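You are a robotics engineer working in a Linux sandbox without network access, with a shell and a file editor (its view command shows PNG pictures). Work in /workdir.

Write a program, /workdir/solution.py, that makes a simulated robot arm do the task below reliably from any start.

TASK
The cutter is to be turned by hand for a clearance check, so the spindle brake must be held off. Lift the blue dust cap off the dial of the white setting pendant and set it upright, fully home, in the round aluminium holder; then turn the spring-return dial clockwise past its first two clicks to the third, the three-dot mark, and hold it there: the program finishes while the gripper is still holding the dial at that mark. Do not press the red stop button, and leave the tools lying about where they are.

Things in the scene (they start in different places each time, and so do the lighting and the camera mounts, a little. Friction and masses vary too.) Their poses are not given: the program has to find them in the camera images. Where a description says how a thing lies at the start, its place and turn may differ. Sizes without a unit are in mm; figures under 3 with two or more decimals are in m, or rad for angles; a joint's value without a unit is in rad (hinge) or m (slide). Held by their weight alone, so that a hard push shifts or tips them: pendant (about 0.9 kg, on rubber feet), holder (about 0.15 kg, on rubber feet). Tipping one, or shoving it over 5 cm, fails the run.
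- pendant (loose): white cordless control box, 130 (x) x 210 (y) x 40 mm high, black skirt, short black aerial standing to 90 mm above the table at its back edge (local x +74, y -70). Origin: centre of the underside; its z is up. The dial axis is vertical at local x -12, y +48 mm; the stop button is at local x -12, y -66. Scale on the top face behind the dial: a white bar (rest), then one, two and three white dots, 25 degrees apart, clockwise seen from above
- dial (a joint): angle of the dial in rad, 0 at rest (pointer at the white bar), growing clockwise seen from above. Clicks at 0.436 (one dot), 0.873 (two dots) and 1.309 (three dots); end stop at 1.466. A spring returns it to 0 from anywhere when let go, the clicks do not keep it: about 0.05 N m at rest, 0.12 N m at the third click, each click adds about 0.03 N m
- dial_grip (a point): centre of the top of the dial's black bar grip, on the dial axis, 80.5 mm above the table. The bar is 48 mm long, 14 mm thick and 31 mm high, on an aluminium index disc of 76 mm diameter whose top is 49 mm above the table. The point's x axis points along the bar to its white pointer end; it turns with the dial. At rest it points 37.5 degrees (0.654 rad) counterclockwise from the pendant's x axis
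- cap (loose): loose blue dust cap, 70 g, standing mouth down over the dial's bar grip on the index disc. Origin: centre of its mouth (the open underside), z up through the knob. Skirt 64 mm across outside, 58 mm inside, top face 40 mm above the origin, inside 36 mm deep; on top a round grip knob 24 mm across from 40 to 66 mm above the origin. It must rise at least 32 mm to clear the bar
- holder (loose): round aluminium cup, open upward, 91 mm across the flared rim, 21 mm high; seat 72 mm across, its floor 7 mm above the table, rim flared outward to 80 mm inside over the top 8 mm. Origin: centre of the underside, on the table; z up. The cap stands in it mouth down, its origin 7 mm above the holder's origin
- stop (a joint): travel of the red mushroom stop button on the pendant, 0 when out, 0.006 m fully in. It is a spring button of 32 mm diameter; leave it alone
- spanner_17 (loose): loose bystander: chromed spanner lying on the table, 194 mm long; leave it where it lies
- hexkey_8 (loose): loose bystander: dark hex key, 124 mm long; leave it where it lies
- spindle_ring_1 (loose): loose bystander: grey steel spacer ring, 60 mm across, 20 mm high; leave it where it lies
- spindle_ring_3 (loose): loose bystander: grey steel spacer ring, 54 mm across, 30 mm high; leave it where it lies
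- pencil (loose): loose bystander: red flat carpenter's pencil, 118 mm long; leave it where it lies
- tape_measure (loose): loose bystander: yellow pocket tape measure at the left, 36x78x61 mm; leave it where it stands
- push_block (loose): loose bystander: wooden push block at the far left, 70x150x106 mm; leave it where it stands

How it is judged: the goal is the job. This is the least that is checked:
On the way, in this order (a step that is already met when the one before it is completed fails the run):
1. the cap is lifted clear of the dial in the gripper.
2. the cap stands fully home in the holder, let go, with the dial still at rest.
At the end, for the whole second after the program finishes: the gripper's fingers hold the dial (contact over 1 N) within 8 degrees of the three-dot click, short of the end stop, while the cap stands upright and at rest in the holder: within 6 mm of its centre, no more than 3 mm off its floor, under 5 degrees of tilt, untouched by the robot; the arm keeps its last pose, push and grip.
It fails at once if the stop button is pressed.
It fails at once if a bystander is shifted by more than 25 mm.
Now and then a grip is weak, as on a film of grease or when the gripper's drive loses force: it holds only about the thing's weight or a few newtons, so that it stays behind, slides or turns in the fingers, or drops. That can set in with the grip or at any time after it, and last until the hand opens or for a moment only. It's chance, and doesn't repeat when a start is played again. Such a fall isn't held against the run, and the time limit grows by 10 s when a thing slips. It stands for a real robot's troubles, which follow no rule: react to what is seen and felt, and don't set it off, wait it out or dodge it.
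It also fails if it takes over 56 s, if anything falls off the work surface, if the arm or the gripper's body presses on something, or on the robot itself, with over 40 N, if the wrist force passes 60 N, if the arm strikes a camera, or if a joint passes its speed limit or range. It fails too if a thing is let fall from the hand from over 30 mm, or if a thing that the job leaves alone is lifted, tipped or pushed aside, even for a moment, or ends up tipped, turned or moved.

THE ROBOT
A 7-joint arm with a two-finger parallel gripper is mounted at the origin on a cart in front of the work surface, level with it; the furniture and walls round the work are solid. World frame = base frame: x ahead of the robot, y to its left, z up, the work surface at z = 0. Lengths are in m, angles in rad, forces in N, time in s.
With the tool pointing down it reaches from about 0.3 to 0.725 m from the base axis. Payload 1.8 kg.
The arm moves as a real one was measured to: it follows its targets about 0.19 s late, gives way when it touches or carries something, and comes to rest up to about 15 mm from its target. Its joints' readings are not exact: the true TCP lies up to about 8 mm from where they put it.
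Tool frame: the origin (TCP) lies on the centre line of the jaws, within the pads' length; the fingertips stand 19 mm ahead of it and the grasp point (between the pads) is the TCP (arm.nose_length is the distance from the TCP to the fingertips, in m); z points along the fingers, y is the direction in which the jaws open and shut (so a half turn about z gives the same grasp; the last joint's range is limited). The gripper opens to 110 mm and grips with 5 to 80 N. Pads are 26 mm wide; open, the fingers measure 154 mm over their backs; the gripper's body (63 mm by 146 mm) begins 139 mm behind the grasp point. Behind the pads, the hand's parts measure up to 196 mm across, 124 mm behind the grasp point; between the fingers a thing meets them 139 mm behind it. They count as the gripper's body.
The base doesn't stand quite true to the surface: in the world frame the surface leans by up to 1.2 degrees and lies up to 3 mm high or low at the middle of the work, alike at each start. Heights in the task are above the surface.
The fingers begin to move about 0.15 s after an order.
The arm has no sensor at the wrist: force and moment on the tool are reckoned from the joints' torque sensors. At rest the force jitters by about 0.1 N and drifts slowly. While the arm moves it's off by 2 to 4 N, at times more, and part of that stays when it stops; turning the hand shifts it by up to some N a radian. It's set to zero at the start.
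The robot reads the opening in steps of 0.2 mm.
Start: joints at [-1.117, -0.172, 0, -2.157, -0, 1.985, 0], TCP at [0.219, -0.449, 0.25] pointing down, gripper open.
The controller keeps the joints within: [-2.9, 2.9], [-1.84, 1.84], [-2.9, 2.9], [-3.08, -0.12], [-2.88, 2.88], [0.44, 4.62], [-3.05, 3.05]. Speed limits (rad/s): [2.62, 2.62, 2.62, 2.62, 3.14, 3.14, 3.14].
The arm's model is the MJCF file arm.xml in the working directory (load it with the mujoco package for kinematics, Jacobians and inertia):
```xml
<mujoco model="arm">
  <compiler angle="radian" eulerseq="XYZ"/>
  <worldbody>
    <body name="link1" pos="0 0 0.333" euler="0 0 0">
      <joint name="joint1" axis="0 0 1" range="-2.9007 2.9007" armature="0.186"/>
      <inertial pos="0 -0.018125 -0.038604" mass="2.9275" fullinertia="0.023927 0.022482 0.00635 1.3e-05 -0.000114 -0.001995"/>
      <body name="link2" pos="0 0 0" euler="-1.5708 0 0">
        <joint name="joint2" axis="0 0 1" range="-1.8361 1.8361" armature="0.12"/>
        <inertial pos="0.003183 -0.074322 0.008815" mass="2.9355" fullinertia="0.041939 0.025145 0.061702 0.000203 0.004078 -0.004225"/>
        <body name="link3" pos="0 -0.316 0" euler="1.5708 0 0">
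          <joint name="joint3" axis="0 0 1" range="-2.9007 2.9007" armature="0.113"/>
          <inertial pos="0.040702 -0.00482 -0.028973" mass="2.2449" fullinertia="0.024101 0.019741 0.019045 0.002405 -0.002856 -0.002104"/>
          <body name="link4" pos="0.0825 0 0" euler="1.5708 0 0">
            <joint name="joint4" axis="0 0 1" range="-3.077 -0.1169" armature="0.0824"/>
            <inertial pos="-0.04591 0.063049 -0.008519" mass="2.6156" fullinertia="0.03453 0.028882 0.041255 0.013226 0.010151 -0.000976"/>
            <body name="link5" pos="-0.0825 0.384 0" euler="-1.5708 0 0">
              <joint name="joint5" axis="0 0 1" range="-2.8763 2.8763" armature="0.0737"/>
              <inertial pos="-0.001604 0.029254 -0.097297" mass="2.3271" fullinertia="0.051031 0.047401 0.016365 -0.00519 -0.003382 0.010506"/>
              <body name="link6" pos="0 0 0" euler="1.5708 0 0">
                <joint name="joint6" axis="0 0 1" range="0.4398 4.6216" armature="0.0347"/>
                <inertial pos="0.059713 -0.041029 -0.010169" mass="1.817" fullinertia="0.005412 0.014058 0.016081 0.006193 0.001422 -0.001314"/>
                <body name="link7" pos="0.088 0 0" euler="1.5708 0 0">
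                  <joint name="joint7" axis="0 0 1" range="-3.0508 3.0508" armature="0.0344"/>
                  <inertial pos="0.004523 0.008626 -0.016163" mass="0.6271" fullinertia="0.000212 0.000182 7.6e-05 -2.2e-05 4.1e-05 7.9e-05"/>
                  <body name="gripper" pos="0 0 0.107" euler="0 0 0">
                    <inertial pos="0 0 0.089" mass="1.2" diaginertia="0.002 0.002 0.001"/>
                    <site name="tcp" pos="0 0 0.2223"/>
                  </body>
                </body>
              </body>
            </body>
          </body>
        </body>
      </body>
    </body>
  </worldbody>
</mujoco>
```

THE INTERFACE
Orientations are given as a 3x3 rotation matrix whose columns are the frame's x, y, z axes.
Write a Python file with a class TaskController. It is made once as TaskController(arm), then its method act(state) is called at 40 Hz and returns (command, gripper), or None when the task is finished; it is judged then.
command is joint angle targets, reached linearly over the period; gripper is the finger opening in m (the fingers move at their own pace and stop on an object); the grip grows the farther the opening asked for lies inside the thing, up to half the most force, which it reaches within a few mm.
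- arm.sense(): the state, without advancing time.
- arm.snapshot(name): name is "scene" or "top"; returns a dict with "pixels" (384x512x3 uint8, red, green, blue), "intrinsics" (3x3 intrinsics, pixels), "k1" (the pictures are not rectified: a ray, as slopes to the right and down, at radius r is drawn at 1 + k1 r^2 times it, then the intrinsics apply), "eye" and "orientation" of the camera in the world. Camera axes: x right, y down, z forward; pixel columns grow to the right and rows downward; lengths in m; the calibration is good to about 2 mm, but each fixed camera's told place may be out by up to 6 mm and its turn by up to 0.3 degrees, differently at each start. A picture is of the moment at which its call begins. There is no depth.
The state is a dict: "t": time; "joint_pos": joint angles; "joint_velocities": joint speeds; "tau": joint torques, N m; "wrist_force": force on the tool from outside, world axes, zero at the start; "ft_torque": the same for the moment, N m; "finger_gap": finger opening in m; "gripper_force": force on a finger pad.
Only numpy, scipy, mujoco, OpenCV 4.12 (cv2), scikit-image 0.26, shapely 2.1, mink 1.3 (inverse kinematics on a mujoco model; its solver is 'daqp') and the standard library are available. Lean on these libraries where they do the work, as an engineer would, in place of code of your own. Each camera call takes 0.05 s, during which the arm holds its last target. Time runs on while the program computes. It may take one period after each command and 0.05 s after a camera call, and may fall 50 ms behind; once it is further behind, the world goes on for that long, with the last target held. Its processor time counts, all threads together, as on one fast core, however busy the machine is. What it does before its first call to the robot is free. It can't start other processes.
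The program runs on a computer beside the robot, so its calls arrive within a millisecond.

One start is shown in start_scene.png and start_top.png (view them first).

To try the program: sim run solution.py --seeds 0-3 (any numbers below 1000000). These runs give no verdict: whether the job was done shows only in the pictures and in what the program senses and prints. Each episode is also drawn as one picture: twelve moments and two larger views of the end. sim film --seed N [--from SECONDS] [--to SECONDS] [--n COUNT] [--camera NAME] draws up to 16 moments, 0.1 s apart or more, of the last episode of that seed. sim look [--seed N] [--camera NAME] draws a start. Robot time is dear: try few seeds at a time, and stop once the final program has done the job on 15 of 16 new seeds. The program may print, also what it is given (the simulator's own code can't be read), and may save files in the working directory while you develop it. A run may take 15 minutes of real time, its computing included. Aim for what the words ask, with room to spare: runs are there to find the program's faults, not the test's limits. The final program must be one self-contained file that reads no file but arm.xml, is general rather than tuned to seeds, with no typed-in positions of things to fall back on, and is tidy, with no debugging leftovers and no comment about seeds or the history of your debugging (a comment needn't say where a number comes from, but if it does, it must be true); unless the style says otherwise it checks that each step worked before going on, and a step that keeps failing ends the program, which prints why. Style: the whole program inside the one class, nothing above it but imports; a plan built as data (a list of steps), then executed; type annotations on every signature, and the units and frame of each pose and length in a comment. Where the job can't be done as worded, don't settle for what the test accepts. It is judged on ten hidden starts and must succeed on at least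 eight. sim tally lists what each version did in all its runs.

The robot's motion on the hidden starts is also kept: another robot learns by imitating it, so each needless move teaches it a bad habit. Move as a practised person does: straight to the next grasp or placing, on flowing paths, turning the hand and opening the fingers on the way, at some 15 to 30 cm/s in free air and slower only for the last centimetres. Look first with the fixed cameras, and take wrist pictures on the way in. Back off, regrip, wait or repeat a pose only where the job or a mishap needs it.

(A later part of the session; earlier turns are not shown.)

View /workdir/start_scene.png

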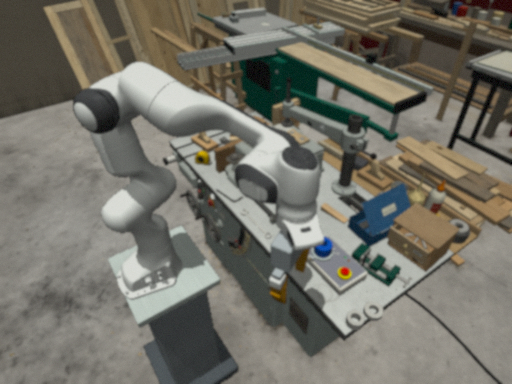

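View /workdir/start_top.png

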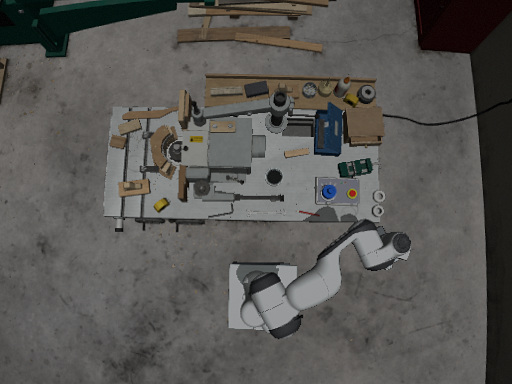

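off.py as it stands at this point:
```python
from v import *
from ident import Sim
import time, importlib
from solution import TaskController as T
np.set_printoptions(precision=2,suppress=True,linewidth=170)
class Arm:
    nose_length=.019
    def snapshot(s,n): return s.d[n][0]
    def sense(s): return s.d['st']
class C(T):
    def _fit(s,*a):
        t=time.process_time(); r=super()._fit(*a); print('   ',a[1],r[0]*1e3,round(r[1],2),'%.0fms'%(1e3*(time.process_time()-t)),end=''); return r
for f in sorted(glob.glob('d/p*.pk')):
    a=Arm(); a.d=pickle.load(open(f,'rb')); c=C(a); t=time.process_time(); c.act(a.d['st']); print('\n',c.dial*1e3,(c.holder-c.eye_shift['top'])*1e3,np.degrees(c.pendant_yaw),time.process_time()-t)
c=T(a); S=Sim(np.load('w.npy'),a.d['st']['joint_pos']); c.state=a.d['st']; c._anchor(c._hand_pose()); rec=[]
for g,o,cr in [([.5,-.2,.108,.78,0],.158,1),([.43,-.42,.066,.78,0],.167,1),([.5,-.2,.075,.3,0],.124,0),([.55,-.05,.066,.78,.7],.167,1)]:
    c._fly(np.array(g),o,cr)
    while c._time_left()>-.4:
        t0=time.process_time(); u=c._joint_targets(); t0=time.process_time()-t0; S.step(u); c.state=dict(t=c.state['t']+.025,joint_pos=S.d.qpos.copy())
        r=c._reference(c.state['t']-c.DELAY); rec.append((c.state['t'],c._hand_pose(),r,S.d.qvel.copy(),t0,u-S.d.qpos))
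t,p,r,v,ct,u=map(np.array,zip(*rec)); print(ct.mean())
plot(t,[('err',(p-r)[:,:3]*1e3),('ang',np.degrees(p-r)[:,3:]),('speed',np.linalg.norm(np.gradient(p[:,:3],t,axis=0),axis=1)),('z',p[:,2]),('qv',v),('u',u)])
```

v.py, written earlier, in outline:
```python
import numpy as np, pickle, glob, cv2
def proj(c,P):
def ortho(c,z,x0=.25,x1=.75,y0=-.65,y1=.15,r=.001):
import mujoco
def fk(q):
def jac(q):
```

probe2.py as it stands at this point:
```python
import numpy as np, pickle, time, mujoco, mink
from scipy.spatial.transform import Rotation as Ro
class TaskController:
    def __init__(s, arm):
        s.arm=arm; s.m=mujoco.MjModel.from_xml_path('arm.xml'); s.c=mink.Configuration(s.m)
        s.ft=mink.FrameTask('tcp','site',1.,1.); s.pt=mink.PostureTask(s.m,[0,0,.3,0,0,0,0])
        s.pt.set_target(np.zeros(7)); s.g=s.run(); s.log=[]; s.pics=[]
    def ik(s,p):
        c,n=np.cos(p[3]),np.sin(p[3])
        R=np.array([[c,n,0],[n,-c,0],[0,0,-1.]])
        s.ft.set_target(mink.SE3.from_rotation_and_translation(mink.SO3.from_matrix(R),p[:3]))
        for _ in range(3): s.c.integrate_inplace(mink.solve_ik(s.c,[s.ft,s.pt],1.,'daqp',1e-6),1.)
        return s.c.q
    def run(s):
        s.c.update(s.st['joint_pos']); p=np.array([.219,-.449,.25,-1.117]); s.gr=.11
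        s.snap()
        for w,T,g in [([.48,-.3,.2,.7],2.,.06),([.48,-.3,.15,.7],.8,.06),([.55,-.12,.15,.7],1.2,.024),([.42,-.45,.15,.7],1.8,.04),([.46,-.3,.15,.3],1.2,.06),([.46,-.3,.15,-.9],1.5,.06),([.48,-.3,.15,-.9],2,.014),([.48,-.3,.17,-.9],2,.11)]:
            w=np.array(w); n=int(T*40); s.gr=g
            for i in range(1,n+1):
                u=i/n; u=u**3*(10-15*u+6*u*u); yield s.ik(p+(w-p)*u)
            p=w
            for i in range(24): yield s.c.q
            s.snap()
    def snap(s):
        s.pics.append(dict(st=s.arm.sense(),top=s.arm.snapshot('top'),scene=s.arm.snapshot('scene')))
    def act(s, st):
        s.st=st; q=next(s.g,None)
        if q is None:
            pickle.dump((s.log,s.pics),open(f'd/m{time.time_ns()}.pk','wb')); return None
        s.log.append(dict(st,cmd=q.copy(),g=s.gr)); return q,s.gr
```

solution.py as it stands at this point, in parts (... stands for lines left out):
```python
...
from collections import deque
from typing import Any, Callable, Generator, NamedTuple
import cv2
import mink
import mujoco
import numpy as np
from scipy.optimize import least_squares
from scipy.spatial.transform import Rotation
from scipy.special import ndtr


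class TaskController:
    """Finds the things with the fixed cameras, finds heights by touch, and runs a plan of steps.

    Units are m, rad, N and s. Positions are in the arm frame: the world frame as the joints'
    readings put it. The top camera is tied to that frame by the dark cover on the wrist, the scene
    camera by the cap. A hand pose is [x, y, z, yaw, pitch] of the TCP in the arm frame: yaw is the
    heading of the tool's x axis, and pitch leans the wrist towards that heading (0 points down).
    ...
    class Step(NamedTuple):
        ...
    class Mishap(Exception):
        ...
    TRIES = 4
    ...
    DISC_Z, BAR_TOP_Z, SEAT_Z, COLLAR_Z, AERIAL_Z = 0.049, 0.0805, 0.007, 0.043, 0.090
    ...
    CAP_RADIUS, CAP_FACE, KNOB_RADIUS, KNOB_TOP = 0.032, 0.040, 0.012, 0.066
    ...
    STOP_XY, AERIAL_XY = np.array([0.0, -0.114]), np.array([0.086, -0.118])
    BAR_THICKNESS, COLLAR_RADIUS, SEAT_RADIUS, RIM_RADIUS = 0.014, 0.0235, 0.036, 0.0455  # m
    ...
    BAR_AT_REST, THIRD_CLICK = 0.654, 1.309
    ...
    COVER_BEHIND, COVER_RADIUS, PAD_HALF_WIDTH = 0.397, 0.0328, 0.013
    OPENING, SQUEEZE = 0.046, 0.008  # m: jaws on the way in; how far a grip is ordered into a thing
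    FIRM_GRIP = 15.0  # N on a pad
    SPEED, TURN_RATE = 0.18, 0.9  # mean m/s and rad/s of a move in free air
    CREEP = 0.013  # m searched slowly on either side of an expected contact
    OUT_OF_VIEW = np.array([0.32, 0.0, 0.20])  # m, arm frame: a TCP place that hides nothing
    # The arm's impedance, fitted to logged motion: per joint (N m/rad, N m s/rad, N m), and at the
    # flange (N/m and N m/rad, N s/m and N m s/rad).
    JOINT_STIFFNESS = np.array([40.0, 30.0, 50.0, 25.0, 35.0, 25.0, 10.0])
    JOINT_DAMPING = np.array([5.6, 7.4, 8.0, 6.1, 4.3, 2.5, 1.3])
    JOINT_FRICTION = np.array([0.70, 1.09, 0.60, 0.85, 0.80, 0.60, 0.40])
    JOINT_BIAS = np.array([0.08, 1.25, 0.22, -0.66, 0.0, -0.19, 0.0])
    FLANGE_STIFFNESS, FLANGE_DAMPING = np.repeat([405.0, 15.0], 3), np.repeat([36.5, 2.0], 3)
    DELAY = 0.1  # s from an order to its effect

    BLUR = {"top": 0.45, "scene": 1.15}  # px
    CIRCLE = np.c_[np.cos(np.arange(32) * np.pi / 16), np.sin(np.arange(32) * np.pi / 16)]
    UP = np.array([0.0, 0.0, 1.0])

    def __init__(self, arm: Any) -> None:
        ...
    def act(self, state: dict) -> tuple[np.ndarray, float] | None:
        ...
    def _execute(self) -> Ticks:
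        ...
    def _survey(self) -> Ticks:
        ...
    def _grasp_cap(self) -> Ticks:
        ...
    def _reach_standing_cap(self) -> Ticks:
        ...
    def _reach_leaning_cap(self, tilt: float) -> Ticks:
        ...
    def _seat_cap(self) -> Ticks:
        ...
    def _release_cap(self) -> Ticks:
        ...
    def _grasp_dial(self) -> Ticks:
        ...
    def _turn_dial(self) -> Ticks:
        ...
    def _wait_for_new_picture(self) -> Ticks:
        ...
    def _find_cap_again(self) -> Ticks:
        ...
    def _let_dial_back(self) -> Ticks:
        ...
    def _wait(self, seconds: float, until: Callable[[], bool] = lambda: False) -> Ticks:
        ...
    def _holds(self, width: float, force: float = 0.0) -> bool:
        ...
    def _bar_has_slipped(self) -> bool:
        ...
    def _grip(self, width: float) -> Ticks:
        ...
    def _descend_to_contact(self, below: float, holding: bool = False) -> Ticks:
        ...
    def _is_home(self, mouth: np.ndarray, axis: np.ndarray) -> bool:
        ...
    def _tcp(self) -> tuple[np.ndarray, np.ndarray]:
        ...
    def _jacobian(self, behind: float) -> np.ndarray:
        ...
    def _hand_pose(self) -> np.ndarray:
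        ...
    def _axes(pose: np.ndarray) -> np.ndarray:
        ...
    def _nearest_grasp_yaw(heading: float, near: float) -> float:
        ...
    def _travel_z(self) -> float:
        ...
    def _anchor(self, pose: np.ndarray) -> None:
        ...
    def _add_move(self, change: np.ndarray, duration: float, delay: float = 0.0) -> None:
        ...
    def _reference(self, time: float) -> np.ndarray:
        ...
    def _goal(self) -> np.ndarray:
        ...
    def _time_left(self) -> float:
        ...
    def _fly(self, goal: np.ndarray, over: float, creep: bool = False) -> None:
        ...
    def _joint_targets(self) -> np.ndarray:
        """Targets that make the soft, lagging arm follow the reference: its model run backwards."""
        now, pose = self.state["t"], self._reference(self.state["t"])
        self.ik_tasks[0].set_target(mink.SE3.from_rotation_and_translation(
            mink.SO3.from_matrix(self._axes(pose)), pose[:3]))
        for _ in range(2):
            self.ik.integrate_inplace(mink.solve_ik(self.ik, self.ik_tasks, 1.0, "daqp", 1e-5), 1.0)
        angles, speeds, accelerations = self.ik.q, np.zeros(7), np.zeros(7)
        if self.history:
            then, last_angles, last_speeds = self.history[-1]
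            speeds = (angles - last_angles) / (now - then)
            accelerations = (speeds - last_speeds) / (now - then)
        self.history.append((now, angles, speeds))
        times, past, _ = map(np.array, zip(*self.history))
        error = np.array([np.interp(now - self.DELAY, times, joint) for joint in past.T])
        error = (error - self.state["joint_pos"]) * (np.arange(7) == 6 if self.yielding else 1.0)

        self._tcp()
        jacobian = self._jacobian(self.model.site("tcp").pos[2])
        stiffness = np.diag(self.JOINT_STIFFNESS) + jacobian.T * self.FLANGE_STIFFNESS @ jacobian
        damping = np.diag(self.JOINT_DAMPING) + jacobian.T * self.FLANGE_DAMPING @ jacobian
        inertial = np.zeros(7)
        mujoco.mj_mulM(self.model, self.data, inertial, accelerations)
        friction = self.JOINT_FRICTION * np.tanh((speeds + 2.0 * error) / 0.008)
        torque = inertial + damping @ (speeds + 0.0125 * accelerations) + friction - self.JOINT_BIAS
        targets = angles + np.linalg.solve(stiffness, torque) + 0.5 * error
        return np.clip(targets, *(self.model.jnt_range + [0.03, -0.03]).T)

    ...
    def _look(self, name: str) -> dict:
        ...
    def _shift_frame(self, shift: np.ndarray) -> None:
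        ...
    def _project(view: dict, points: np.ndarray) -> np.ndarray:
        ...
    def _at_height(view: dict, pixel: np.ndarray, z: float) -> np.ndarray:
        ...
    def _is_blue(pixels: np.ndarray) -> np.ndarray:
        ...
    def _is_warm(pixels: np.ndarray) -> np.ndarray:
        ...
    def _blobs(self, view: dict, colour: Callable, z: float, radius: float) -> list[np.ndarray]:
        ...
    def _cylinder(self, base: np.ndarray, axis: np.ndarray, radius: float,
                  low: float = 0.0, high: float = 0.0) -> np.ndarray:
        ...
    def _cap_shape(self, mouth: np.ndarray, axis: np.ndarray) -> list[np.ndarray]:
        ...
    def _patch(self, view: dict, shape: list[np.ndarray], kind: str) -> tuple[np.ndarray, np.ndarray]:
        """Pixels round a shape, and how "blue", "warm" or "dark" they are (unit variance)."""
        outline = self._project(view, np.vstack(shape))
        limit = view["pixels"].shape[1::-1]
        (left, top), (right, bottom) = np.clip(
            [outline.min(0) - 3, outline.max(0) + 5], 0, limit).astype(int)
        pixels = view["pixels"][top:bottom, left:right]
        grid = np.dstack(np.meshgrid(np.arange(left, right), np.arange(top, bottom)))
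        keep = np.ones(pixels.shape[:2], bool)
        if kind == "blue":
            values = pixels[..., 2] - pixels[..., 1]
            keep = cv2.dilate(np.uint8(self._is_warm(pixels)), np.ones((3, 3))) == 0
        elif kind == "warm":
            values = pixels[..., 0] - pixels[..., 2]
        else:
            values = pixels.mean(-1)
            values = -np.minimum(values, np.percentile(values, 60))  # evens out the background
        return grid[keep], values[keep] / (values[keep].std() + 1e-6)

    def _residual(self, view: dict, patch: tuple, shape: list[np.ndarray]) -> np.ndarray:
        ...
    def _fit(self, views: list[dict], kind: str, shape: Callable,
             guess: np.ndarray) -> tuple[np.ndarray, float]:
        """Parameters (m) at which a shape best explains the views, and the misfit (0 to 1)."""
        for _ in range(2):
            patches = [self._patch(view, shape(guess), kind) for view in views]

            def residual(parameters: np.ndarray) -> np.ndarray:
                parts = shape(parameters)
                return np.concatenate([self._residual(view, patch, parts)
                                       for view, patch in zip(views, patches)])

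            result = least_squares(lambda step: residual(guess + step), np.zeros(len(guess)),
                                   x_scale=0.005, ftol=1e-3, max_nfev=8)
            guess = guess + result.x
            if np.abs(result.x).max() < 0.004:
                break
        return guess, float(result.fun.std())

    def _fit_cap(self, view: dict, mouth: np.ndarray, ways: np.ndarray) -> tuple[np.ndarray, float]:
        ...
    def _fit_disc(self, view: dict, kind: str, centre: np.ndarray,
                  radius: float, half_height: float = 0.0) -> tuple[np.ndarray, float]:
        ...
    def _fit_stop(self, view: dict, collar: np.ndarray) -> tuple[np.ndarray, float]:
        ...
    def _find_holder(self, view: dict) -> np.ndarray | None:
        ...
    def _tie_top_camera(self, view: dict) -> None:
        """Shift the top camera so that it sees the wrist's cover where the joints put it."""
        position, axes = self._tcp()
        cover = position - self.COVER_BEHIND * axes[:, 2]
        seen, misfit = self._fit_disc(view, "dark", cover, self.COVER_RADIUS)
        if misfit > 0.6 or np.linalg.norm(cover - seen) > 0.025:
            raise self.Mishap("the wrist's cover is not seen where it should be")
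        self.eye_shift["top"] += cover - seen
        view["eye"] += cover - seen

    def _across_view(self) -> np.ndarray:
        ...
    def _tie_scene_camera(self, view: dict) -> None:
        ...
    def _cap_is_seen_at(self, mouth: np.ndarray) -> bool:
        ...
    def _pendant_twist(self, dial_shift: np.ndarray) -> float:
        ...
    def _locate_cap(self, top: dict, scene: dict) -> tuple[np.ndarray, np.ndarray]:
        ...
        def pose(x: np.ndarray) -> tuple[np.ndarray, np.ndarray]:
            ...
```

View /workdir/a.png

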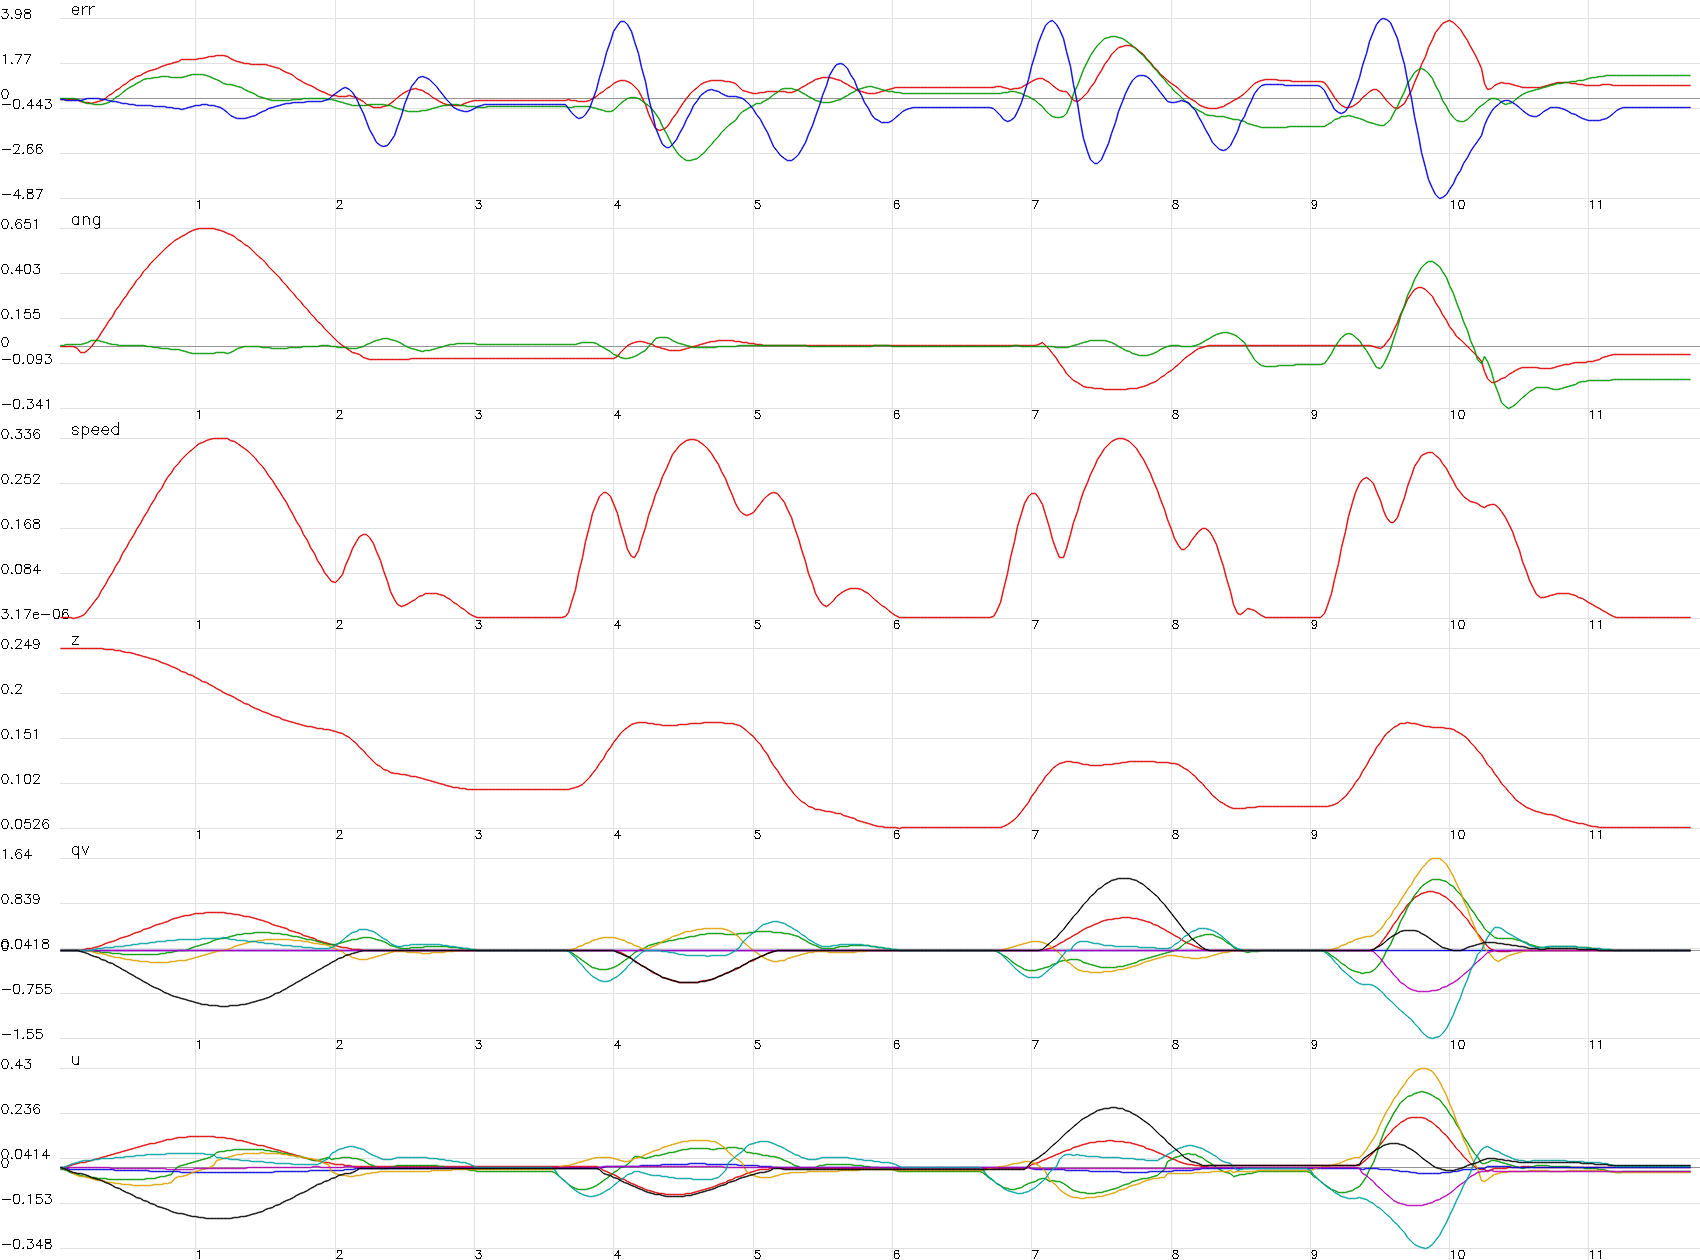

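```bash
cd /workdir; python - <<'E'
s=open('solution.py').read()
s=s.replace("""            values = pixels.mean(-1)
            values = -np.minimum(values, np.percentile(values, 60))  # evens out the background
""","""            grey = pixels.mean(-1)  # measured against its surroundings, which vary round a disc
            low, high = cv2.erode(grey, np.ones((5, 5))), cv2.dilate(grey, np.ones((5, 5)))
            dark = np.percentile(grey, 20)
            middle = np.where(low < dark + 10, np.maximum(high, dark + 30), dark + 30)
            values = np.clip((middle - grey) / (middle - dark), 0.0, 1.0)
""").replace("middle = np.where(low","bright = np.where(low").replace("(middle - grey) / (middle - dark)","(bright - grey) / (bright - dark)")
s=s.replace("DELAY = 0.1 ","DELAY = 0.085 ")
open('solution.py','w').write(s)
E
OMP_NUM_THREADS=1 python off.py
```

```text
    dark [-4.99  9.  ] 0.46 9ms    dark [ 0.64 -2.19] 0.22 4ms    blue [ 0.96 -0.43] 0.18 4ms    warm [0.14 0.12] 0.19 2ms
 [ 531.3  -187.05    0.  ] [600.79  -5.5    0.  ] 1.9362785013289234 0.039202179999999975
    dark [ 0.4  -7.35] 0.45 6ms    dark [ 1.11 -1.11] 0.21 4ms    blue [0.37 0.15] 0.14 3ms    warm [ 0.37 -0.75] 0.18 2ms
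 [536.61 -87.52   0.  ] [ 473.65 -439.84    0.  ] -7.270558576246153 0.030735699999999977
    dark [4.81 0.93] 0.39 5ms    dark [ 3.05 -1.13] 0.17 3ms    blue [-0.08  0.77] 0.2 3ms    warm [0.23 0.08] 0.21 2ms
 [ 547.17 -106.74    0.  ] [ 429.21 -433.2     0.  ] -20.049462470534372 0.029973040000000006
    dark [ 0.92 -0.02] 0.34 3ms    dark [ 0.55 -3.14] 0.18 4ms    blue [ 0.7  -0.27] 0.16 3ms    warm [0.11 0.18] 0.12 2ms
 [ 506.12 -193.35    0.  ] [ 432.65 -421.92    0.  ] -22.201660167785878 0.027201190000000097
    dark [-3.17  1.  ] 0.63 3ms0.0 s, survey: the wrist's cover is not seen where it should be

 [0. 0. 0.] [0. 0. 0.] 0.0 0.00782594999999997
    dark [-8.87  3.56] 0.52 6ms    dark [ 1.05 -1.86] 0.17 3ms    blue [ 0.14 -0.82] 0.15 4ms    warm [ 0.28 -0.29] 0.14 1ms
 [ 498.97 -300.36    0.  ] [ 554.23 -151.49    0.  ] -20.559679488406776 0.02844647
    dark [ 1.99 -4.48] 0.53 4ms    dark [-0.36  0.3 ] 0.19 2ms    blue [0.47 0.72] 0.15 3ms    warm [ 0.72 -0.17] 0.2 1ms
 [557.18 -85.36   0.  ] [ 438.15 -389.26    0.  ] -12.579268627279172 0.026560510000000037
    dark [3.92 0.25] 0.56 3ms    dark [ 3.13 -1.31] 0.21 4ms    blue [-0.49  0.21] 0.11 3ms    warm [ 0.62 -0.21] 0.17 2ms
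 [ 538.72 -133.67    0.  ] [ 502.64 -392.54    0.  ] -16.51854686697028 0.02876259999999997
0.0005557213304721034
```

```bash
cd /workdir; python - <<'E'
s=open('solution.py').read()
s=s.replace("""        keep = np.ones(pixels.shape[:2], bool)
""","""        keep = (grid @ self.CIRCLE.T - (outline @ self.CIRCLE.T).max(0)).max(-1) < 2 + 2 * view["blur"]
""").replace("keep = cv2.dilate(np.uint8(self._is_warm","keep &= cv2.dilate(np.uint8(self._is_warm").replace("outline.min(0) - 3, outline.max(0) + 5","outline.min(0) - 4, outline.max(0) + 6").replace("""        for _ in range(2):
            patches""","""        for _ in range(3):
            patches""").replace("if misfit > 0.6 or","if misfit > 0.7 or")
open('solution.py','w').write(s)
E
OMP_NUM_THREADS=1 python off.py
cat > mk.py <<'E'
import sys
s=open('solution.py').read().replace('class TaskController:','class Base:')
s+='''
import pickle, time, os
class TaskController(Base):
    def __init__(s, arm):
        super().__init__(arm); s.log=[]; s.pics=[]; s.id=time.time_ns(); print('id',s.id); s.dropped=False
    def _look(s,n):
        st=s.arm.sense(); v=super()._look(n); s.pics.append(dict(st=st,name=n,v=dict(v,pixels=v['pixels'].astype(np.uint8),eye=v['eye'].copy()),cap=s.cap,dial=s.dial,holder=s.holder,shift=s.eye_shift[n].copy())); return v
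    def _fit(s,*a):
        r=super()._fit(*a); print('%.2f fit'%s.state['t'],a[1],np.round(r[0]*1e3,1),round(r[1],2)); return r
    def _shift_frame(s,x):
        print('%.2f shift'%s.state['t'],np.round(x*1e3,1)); super()._shift_frame(x)
    def _is_home(s,m,a):
        print('%.2f home'%s.state['t'],np.round((m-s.holder-[0,0,.007])*1e3,1),np.round(a,2),'dial',np.round(s.dial,3),'holder',np.round(s.holder,3)); return super()._is_home(m,a)
    def _pendant_twist(s,x):
        r=super()._pendant_twist(x); print('%.2f twist'%s.state['t'],round(np.degrees(r),1),np.round(x*1e3,1),'dial deg',round(np.degrees(s.pendant_yaw+r+.654-s._hand_pose()[3]),1),s.state['finger_gap'],s.state['gripper_force']); return r
    def act(s,st):
        r=super().act(st)
        if r is None:
            s._look('top'); pickle.dump((s.log,s.pics),open(f'd/r{s.id}.pk','wb')); return r
        #HOOK
        s.log.append(dict(s.state,cmd=r[0],g=r[1],ref=s._reference(s.state['t']-s.DELAY),pose=s._hand_pose())); return r
'''
if len(sys.argv)>1: s=s.replace('#HOOK',open(sys.argv[1]).read().strip())
open('dev.py','w').write(s)
E
cat > pl.py <<'E'
from v import *
import sys
f=sorted(glob.glob('d/r*.pk'))[-1] if len(sys.argv)<2 else glob.glob(f'd/r*{sys.argv[1]}.pk')[0]
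L,P=pickle.load(open(f,'rb')); A={k:np.array([l[k] for l in L]) for k in L[0]}; t=A['t']; p=A['pose']; r=A['ref']
plot(t,[('err',np.clip((p-r)[:,:3]*1e3,-8,8)),('speed',np.linalg.norm(np.gradient(p[:,:3],t,axis=0),axis=1)),('z',p[:,2]),('yaw',p[:,3:]),('F',A['wrist_force']),('gap',np.clip(np.c_[A['finger_gap'],A['g']],0,.06)),('gf',A['gripper_force'])],H=180)
im=[cv2.resize(d['v']['pixels'][190:310,255:375] if d['name']=='scene' else d['v']['pixels'][120:240,260:380],None,fx=4,fy=4,interpolation=cv2.INTER_CUBIC) for d in P]
im+=[im[0]*0]*(-len(im)%4); cv2.imwrite('b.png',np.vstack([np.hstack(im[i:i+4]) for i in range(0,len(im),4)])[...,::-1])
E
python mk.py; sim run dev.py --seeds 0-1; python pl.py
```

View /workdir/a.png

View /workdir/b.png

```text
    dark [-4.98  9.01] 0.46 7ms    dark [ 0.65 -2.18] 0.26 3ms    blue [ 0.98 -0.44] 0.19 4ms    warm [0.14 0.12] 0.19 2ms
 [ 531.31 -187.07    0.  ] [600.79  -5.49   0.  ] 1.9260066965168863 0.035877569999999914
    dark [ 0.41 -7.36] 0.46 6ms    dark [ 1.13 -1.13] 0.25 4ms    blue [0.37 0.14] 0.14 3ms    warm [ 0.37 -0.77] 0.19 2ms
 [536.6  -87.52   0.  ] [ 473.67 -439.85    0.  ] -7.274243886806635 0.03458131000000009
    dark [4.8 0.9] 0.41 5ms    dark [ 3.05 -1.13] 0.2 3ms    blue [-0.08  0.77] 0.23 3ms    warm [0.24 0.09] 0.23 2ms
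 [ 547.18 -106.71    0.  ] [ 429.22 -433.19    0.  ] -20.050883550844457 0.02956988000000005
    dark [ 0.92 -0.02] 0.36 4ms    dark [ 0.56 -3.14] 0.22 3ms    blue [ 0.7  -0.28] 0.16 3ms    warm [0.11 0.18] 0.13 1ms
 [ 506.12 -193.36    0.  ] [ 432.65 -421.92    0.  ] -22.204513547085735 0.02840058000000001
    dark [-3.21  0.98] 0.65 5ms    dark [2.99 0.52] 0.21 4ms    blue [-0.41 -0.45] 0.17 3ms    warm [-0.36 -1.56] 0.19 2ms
 [ 505.65 -194.38    0.  ] [560.51 -23.24   0.  ] -15.444036599468618 0.03404130000000005
    dark [-8.86  3.57] 0.48 7ms    dark [ 1.04 -1.86] 0.2 3ms    blue [ 0.14 -0.82] 0.15 4ms    warm [ 0.28 -0.29] 0.14 1ms
 [ 498.97 -300.37    0.  ] [ 554.22 -151.49    0.  ] -20.561525433081723 0.03233182999999995
    dark [ 1.98 -4.46] 0.5 5ms    dark [-0.37  0.3 ] 0.24 3ms    blue [0.48 0.72] 0.15 3ms    warm [ 0.71 -0.16] 0.19 2ms
 [557.19 -85.39   0.  ] [ 438.14 -389.26    0.  ] -12.584560516768391 0.028905139999999996
    dark [3.92 0.24] 0.46 4ms    dark [ 3.14 -1.32] 0.25 3ms    blue [-0.48  0.21] 0.12 3ms    warm [ 0.62 -0.21] 0.17 2ms
 [ 538.73 -133.66    0.  ] [ 502.65 -392.54    0.  ] -16.522029790024693 0.030687140000000057
0.0005484705793991396
seed 0: ran (20.12 s, 1.92 s of it while the program computed)
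  peaks (forces smoothed over 0.04 s; joint_speed as a share of its limit): {'wrist_N': 46.91, 'joint_speed': 0.67}
  printed:
    id 1799221434367710565
    0.05 fit dark [ 0.9 -0. ] 0.36
    0.05 fit dark [ 0.6 -3.1] 0.22
    0.05 fit blue [ 0.7 -0.3] 0.16
    0.05 fit warm [0.1 0.2] 0.13
    2.80 shift [-0.  -0.  -0.7]
    2.88 fit blue [ 1.6 -5. ] 0.47
    2.88 fit warm [3.6 1.8] 0.32
    3.8 s, grasp the cap: no firm grip: 40 N at 21 mm
    4.28 fit blue [2.2 0.7] 0.47
    6.33 fit blue [ 5.048e+02 -1.915e+02  7.420e+01  4.800e+00 -4.000e-01  4.089e+02] 0.17
    6.33 fit blue [ 504.3 -194.5   77.1  157.6   57.2 -647. ] 0.38
    6.33 fit blue [ 504.8 -191.4   74.2    6.2   -5.5  620.7] 0.17
    6.33 fit blue [ 5.048e+02 -1.914e+02  7.420e+01  6.000e-01 -5.000e-01  6.170e+01] 0.17
    6.33 fit blue [ 5.048e+02 -1.915e+02  7.420e+01  3.000e-01  0.000e+00  3.740e+01] 0.17
    6.33 fit blue [ 5.048e+02 -1.914e+02  7.420e+01  3.000e-01 -3.000e-01  3.870e+01] 0.17
    6.33 fit blue [ 5.067e+02 -1.917e+02  7.930e+01  1.300e+00 -5.000e-01 -2.000e-01] 0.4
    6.33 fit blue [ 505.3 -189.5   79.  -208.5  923.5  174.6] 0.39
    6.33 fit blue [ 502.9 -190.8   78.7 -181.3    3.7   14. ] 0.44
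    6.33 fit blue [ 505.9 -193.5   78.1   26.6 -651.6 -185. ] 0.41
    6.33 fit dark [ 0.6 -3.1] 0.22
    6.33 home [ 72.9 230.7  43. ] [0. 0. 1.] dial [ 0.506 -0.193 -0.001] holder [ 0.432 -0.422 -0.001]
    8.32 shift [-0.  -0.  -1.5]
    9.2 s, grasp the cap: no firm grip: 4 N at 23 mm
    9.74 fit blue [ 2.6 -0.6] 0.44
    11.79 fit blue [ 503.2 -188.9   72.6    4.    -2.7  134.7] 0.18
    11.79 fit blue [ 503.1 -192.    75.1  171.3   56.1 -779.8] 0.38
    11.79 fit blue [ 503.1 -189.    72.6   28.3  -13.7  819.8] 0.17
    11.79 fit blue [ 503.1 -188.8   72.5   15.6  -14.5  426.6] 0.17
    11.79 fit blue [ 503.2 -188.9   72.6    1.5   -1.    50.3] 0.18
    11.79 fit blue [ 5.032e+02 -1.890e+02  7.260e+01  1.300e+00 -5.000e-01  4.840e+01] 0.18
    11.79 fit blue [ 506.2 -189.7   77.8  353.8  -11.9  -16. ] 0.44
    11.79 fit blue [ 504.1 -187.2   77.2  -72.1  315.2   56.3] 0.39
    11.79 fit blue [ 502.4 -188.6   76.6  -49.4    0.9    2.2] 0.45
    11.79 fit blue [ 503.6 -191.5   77.3   15.3 -424.2 -122.8] 0.41
    11.79 fit dark [ 0.6 -3.2] 0.22
    11.79 home [ 70.5 234.   42.7] [0. 0. 1.] dial [ 0.506 -0.193 -0.002] holder [ 0.432 -0.422 -0.002]
    13.76 shift [-0.  -0.  -1.2]
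    14.7 s, grasp the cap: no firm grip: 40 N at 19 mm
    15.21 fit blue [0.8 0.2] 0.46
    17.23 fit blue [ 502.3 -186.2   71.5    4.2   -1.7  139.1] 0.18
    17.23 fit blue [ 502.  -189.4   74.8  140.4   55.3 -609.1] 0.37
    17.23 fit blue [ 502.3 -186.2   71.5   26.2  -11.2  872.2] 0.18
    17.23 fit blue [ 5.023e+02 -1.861e+02  7.150e+01  5.000e-01 -4.000e-01  1.800e+01] 0.18
    17.23 fit blue [ 502.3 -186.1   71.5   19.6  -13.1  740.3] 0.18
    17.23 fit blue [ 502.3 -186.2   71.5    1.8   -0.8   62. ] 0.18
    17.23 fit blue [ 5.047e+02 -1.869e+02  7.660e+01  1.000e+00 -2.000e-01 -1.000e-01] 0.41
    17.23 fit blue [ 503.5 -184.2   75.8 -235.9 1020.3  184.5] 0.39
    17.23 fit blue [ 500.3 -185.8   76.3 -100.7    1.9    7.3] 0.44
    17.23 fit blue [ 503.  -188.4   76.    28.9 -655.4 -191.5] 0.41
    17.23 fit dark [ 0.6 -3.2] 0.22
    17.23 home [ 69.8 236.3  42.9] [0. 0. 1.] dial [ 0.506 -0.193 -0.003] holder [ 0.432 -0.422 -0.003]
    18.8 s, grasp the cap: the fingertips came down on the knob
    Giving up on 'grasp the cap': it failed 4 times
seed 1: ran (18.34 s, 1.09 s of it while the program computed)
  peaks (forces smoothed over 0.04 s; joint_speed as a share of its limit): {'wrist_N': 14.82, 'joint_speed': 0.61}
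  printed:
    id 1799221434430332521
    0.05 fit dark [-5.  9.] 0.46
    0.05 fit dark [ 0.6 -2.2] 0.26
    0.05 fit blue [ 1.  -0.4] 0.19
    0.05 fit warm [0.1 0.1] 0.19
    2.92 shift [-0.  -0.  -0.9]
    3.00 fit blue [ -4. -17.] 0.41
    3.00 fit warm [12.2 12.9] 0.15
    3.9 s, grasp the cap: no firm grip: 40 N at 21 mm
    4.40 fit blue [ 5.9 -5.2] 0.39
    4.45 fit blue [5.8] 0.41
    5.50 shift [-0.  -0.  -0.2]
    6.5 s, grasp the cap: no firm grip: 40 N at 21 mm
    6.95 fit blue [ 4.  -4.7] 0.4
    9.05 fit blue [ 524.9 -178.5   85.5   -1.1  -15.9  259.5] 0.24
    9.05 fit blue [ 529.5 -177.7   80.5  -61.7 -157.8 -620.6] 0.33
    9.05 fit blue [ 524.8 -178.6   85.5    0.7  -27.8  562.4] 0.24
    9.05 fit blue [ 522.5 -184.2   93.1   10.2    9.8  -40.3] 0.32
    9.05 fit blue [ 527.8 -176.3   82.9   -1.    -1.     4.4] 0.26
    9.05 fit blue [ 527.5 -176.5   83.2   -1.3   -1.4    6. ] 0.25
    9.05 fit blue [ 526.5 -179.5   89.   655.6  -30.2  -64.1] 0.42
    9.05 fit blue [ 525.5 -177.3   89.5  -80.8  389.8   62.6] 0.38
    9.05 fit blue [ 5.235e+02 -1.789e+02  8.820e+01 -3.960e+01  1.300e+00 -1.000e-01] 0.42
    9.05 fit blue [ 525.9 -181.4   88.6   75.2 -618.8 -136.5] 0.41
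    9.05 fit dark [ 0.7 -2.2] 0.26
    9.05 home [ -81.  -162.9   54.6] [0. 0. 1.] dial [ 0.531 -0.187 -0.001] holder [ 0.606 -0.015 -0.001]
    10.88 shift [ 0.   0.  11.5]
    11.8 s, grasp the cap: no firm grip: 0 N at 16 mm
    14.28 fit blue [ 540.9 -197.5   96.4   -6.1   -3.6  180. ] 0.23
    14.28 fit blue [ 542.9 -198.5   95.1    6.4   -7.7 -106.5] 0.33
    14.28 fit blue [ 540.9 -197.5   96.4   -2.6   -1.5   73.4] 0.23
    14.28 fit blue [ 540.8 -197.5   96.3   -6.7   -5.5  222.6] 0.23
    14.28 fit blue [ 5.426e+02 -1.960e+02  9.470e+01 -1.000e-01 -1.000e-01  5.000e-01] 0.25
    14.28 fit blue [ 5.409e+02 -1.975e+02  9.640e+01 -4.000e-01 -2.000e-01  1.120e+01] 0.23
    14.28 fit blue [ 5.423e+02 -1.985e+02  1.008e+02  3.000e-01 -1.000e-01 -0.000e+00] 0.38
    14.28 fit blue [ 540.9 -196.2  100.5 -126.4  614.    99.3] 0.38
    14.28 fit blue [ 539.4 -197.6   99.2  -59.7    2.    -0.6] 0.42
    14.28 fit blue [ 541.3 -199.7   99.5   -8.5 -696.5 -187.3] 0.4
    14.28 fit dark [ 0.7 -2.2] 0.26
    14.28 home [ -64.2 -182.4   54. ] [0. 0. 1.] dial [ 0.531 -0.187  0.01 ] holder [ 0.606 -0.014  0.01 ]
    17.0 s, grasp the cap: the fingertips met nothing
    Giving up on 'grasp the cap': it failed 4 times
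seed 0 drawn, picture: /workdir/pics/film_12_0.png
seed 1 drawn, picture: /workdir/pics/film_12_1.png
2 run
```

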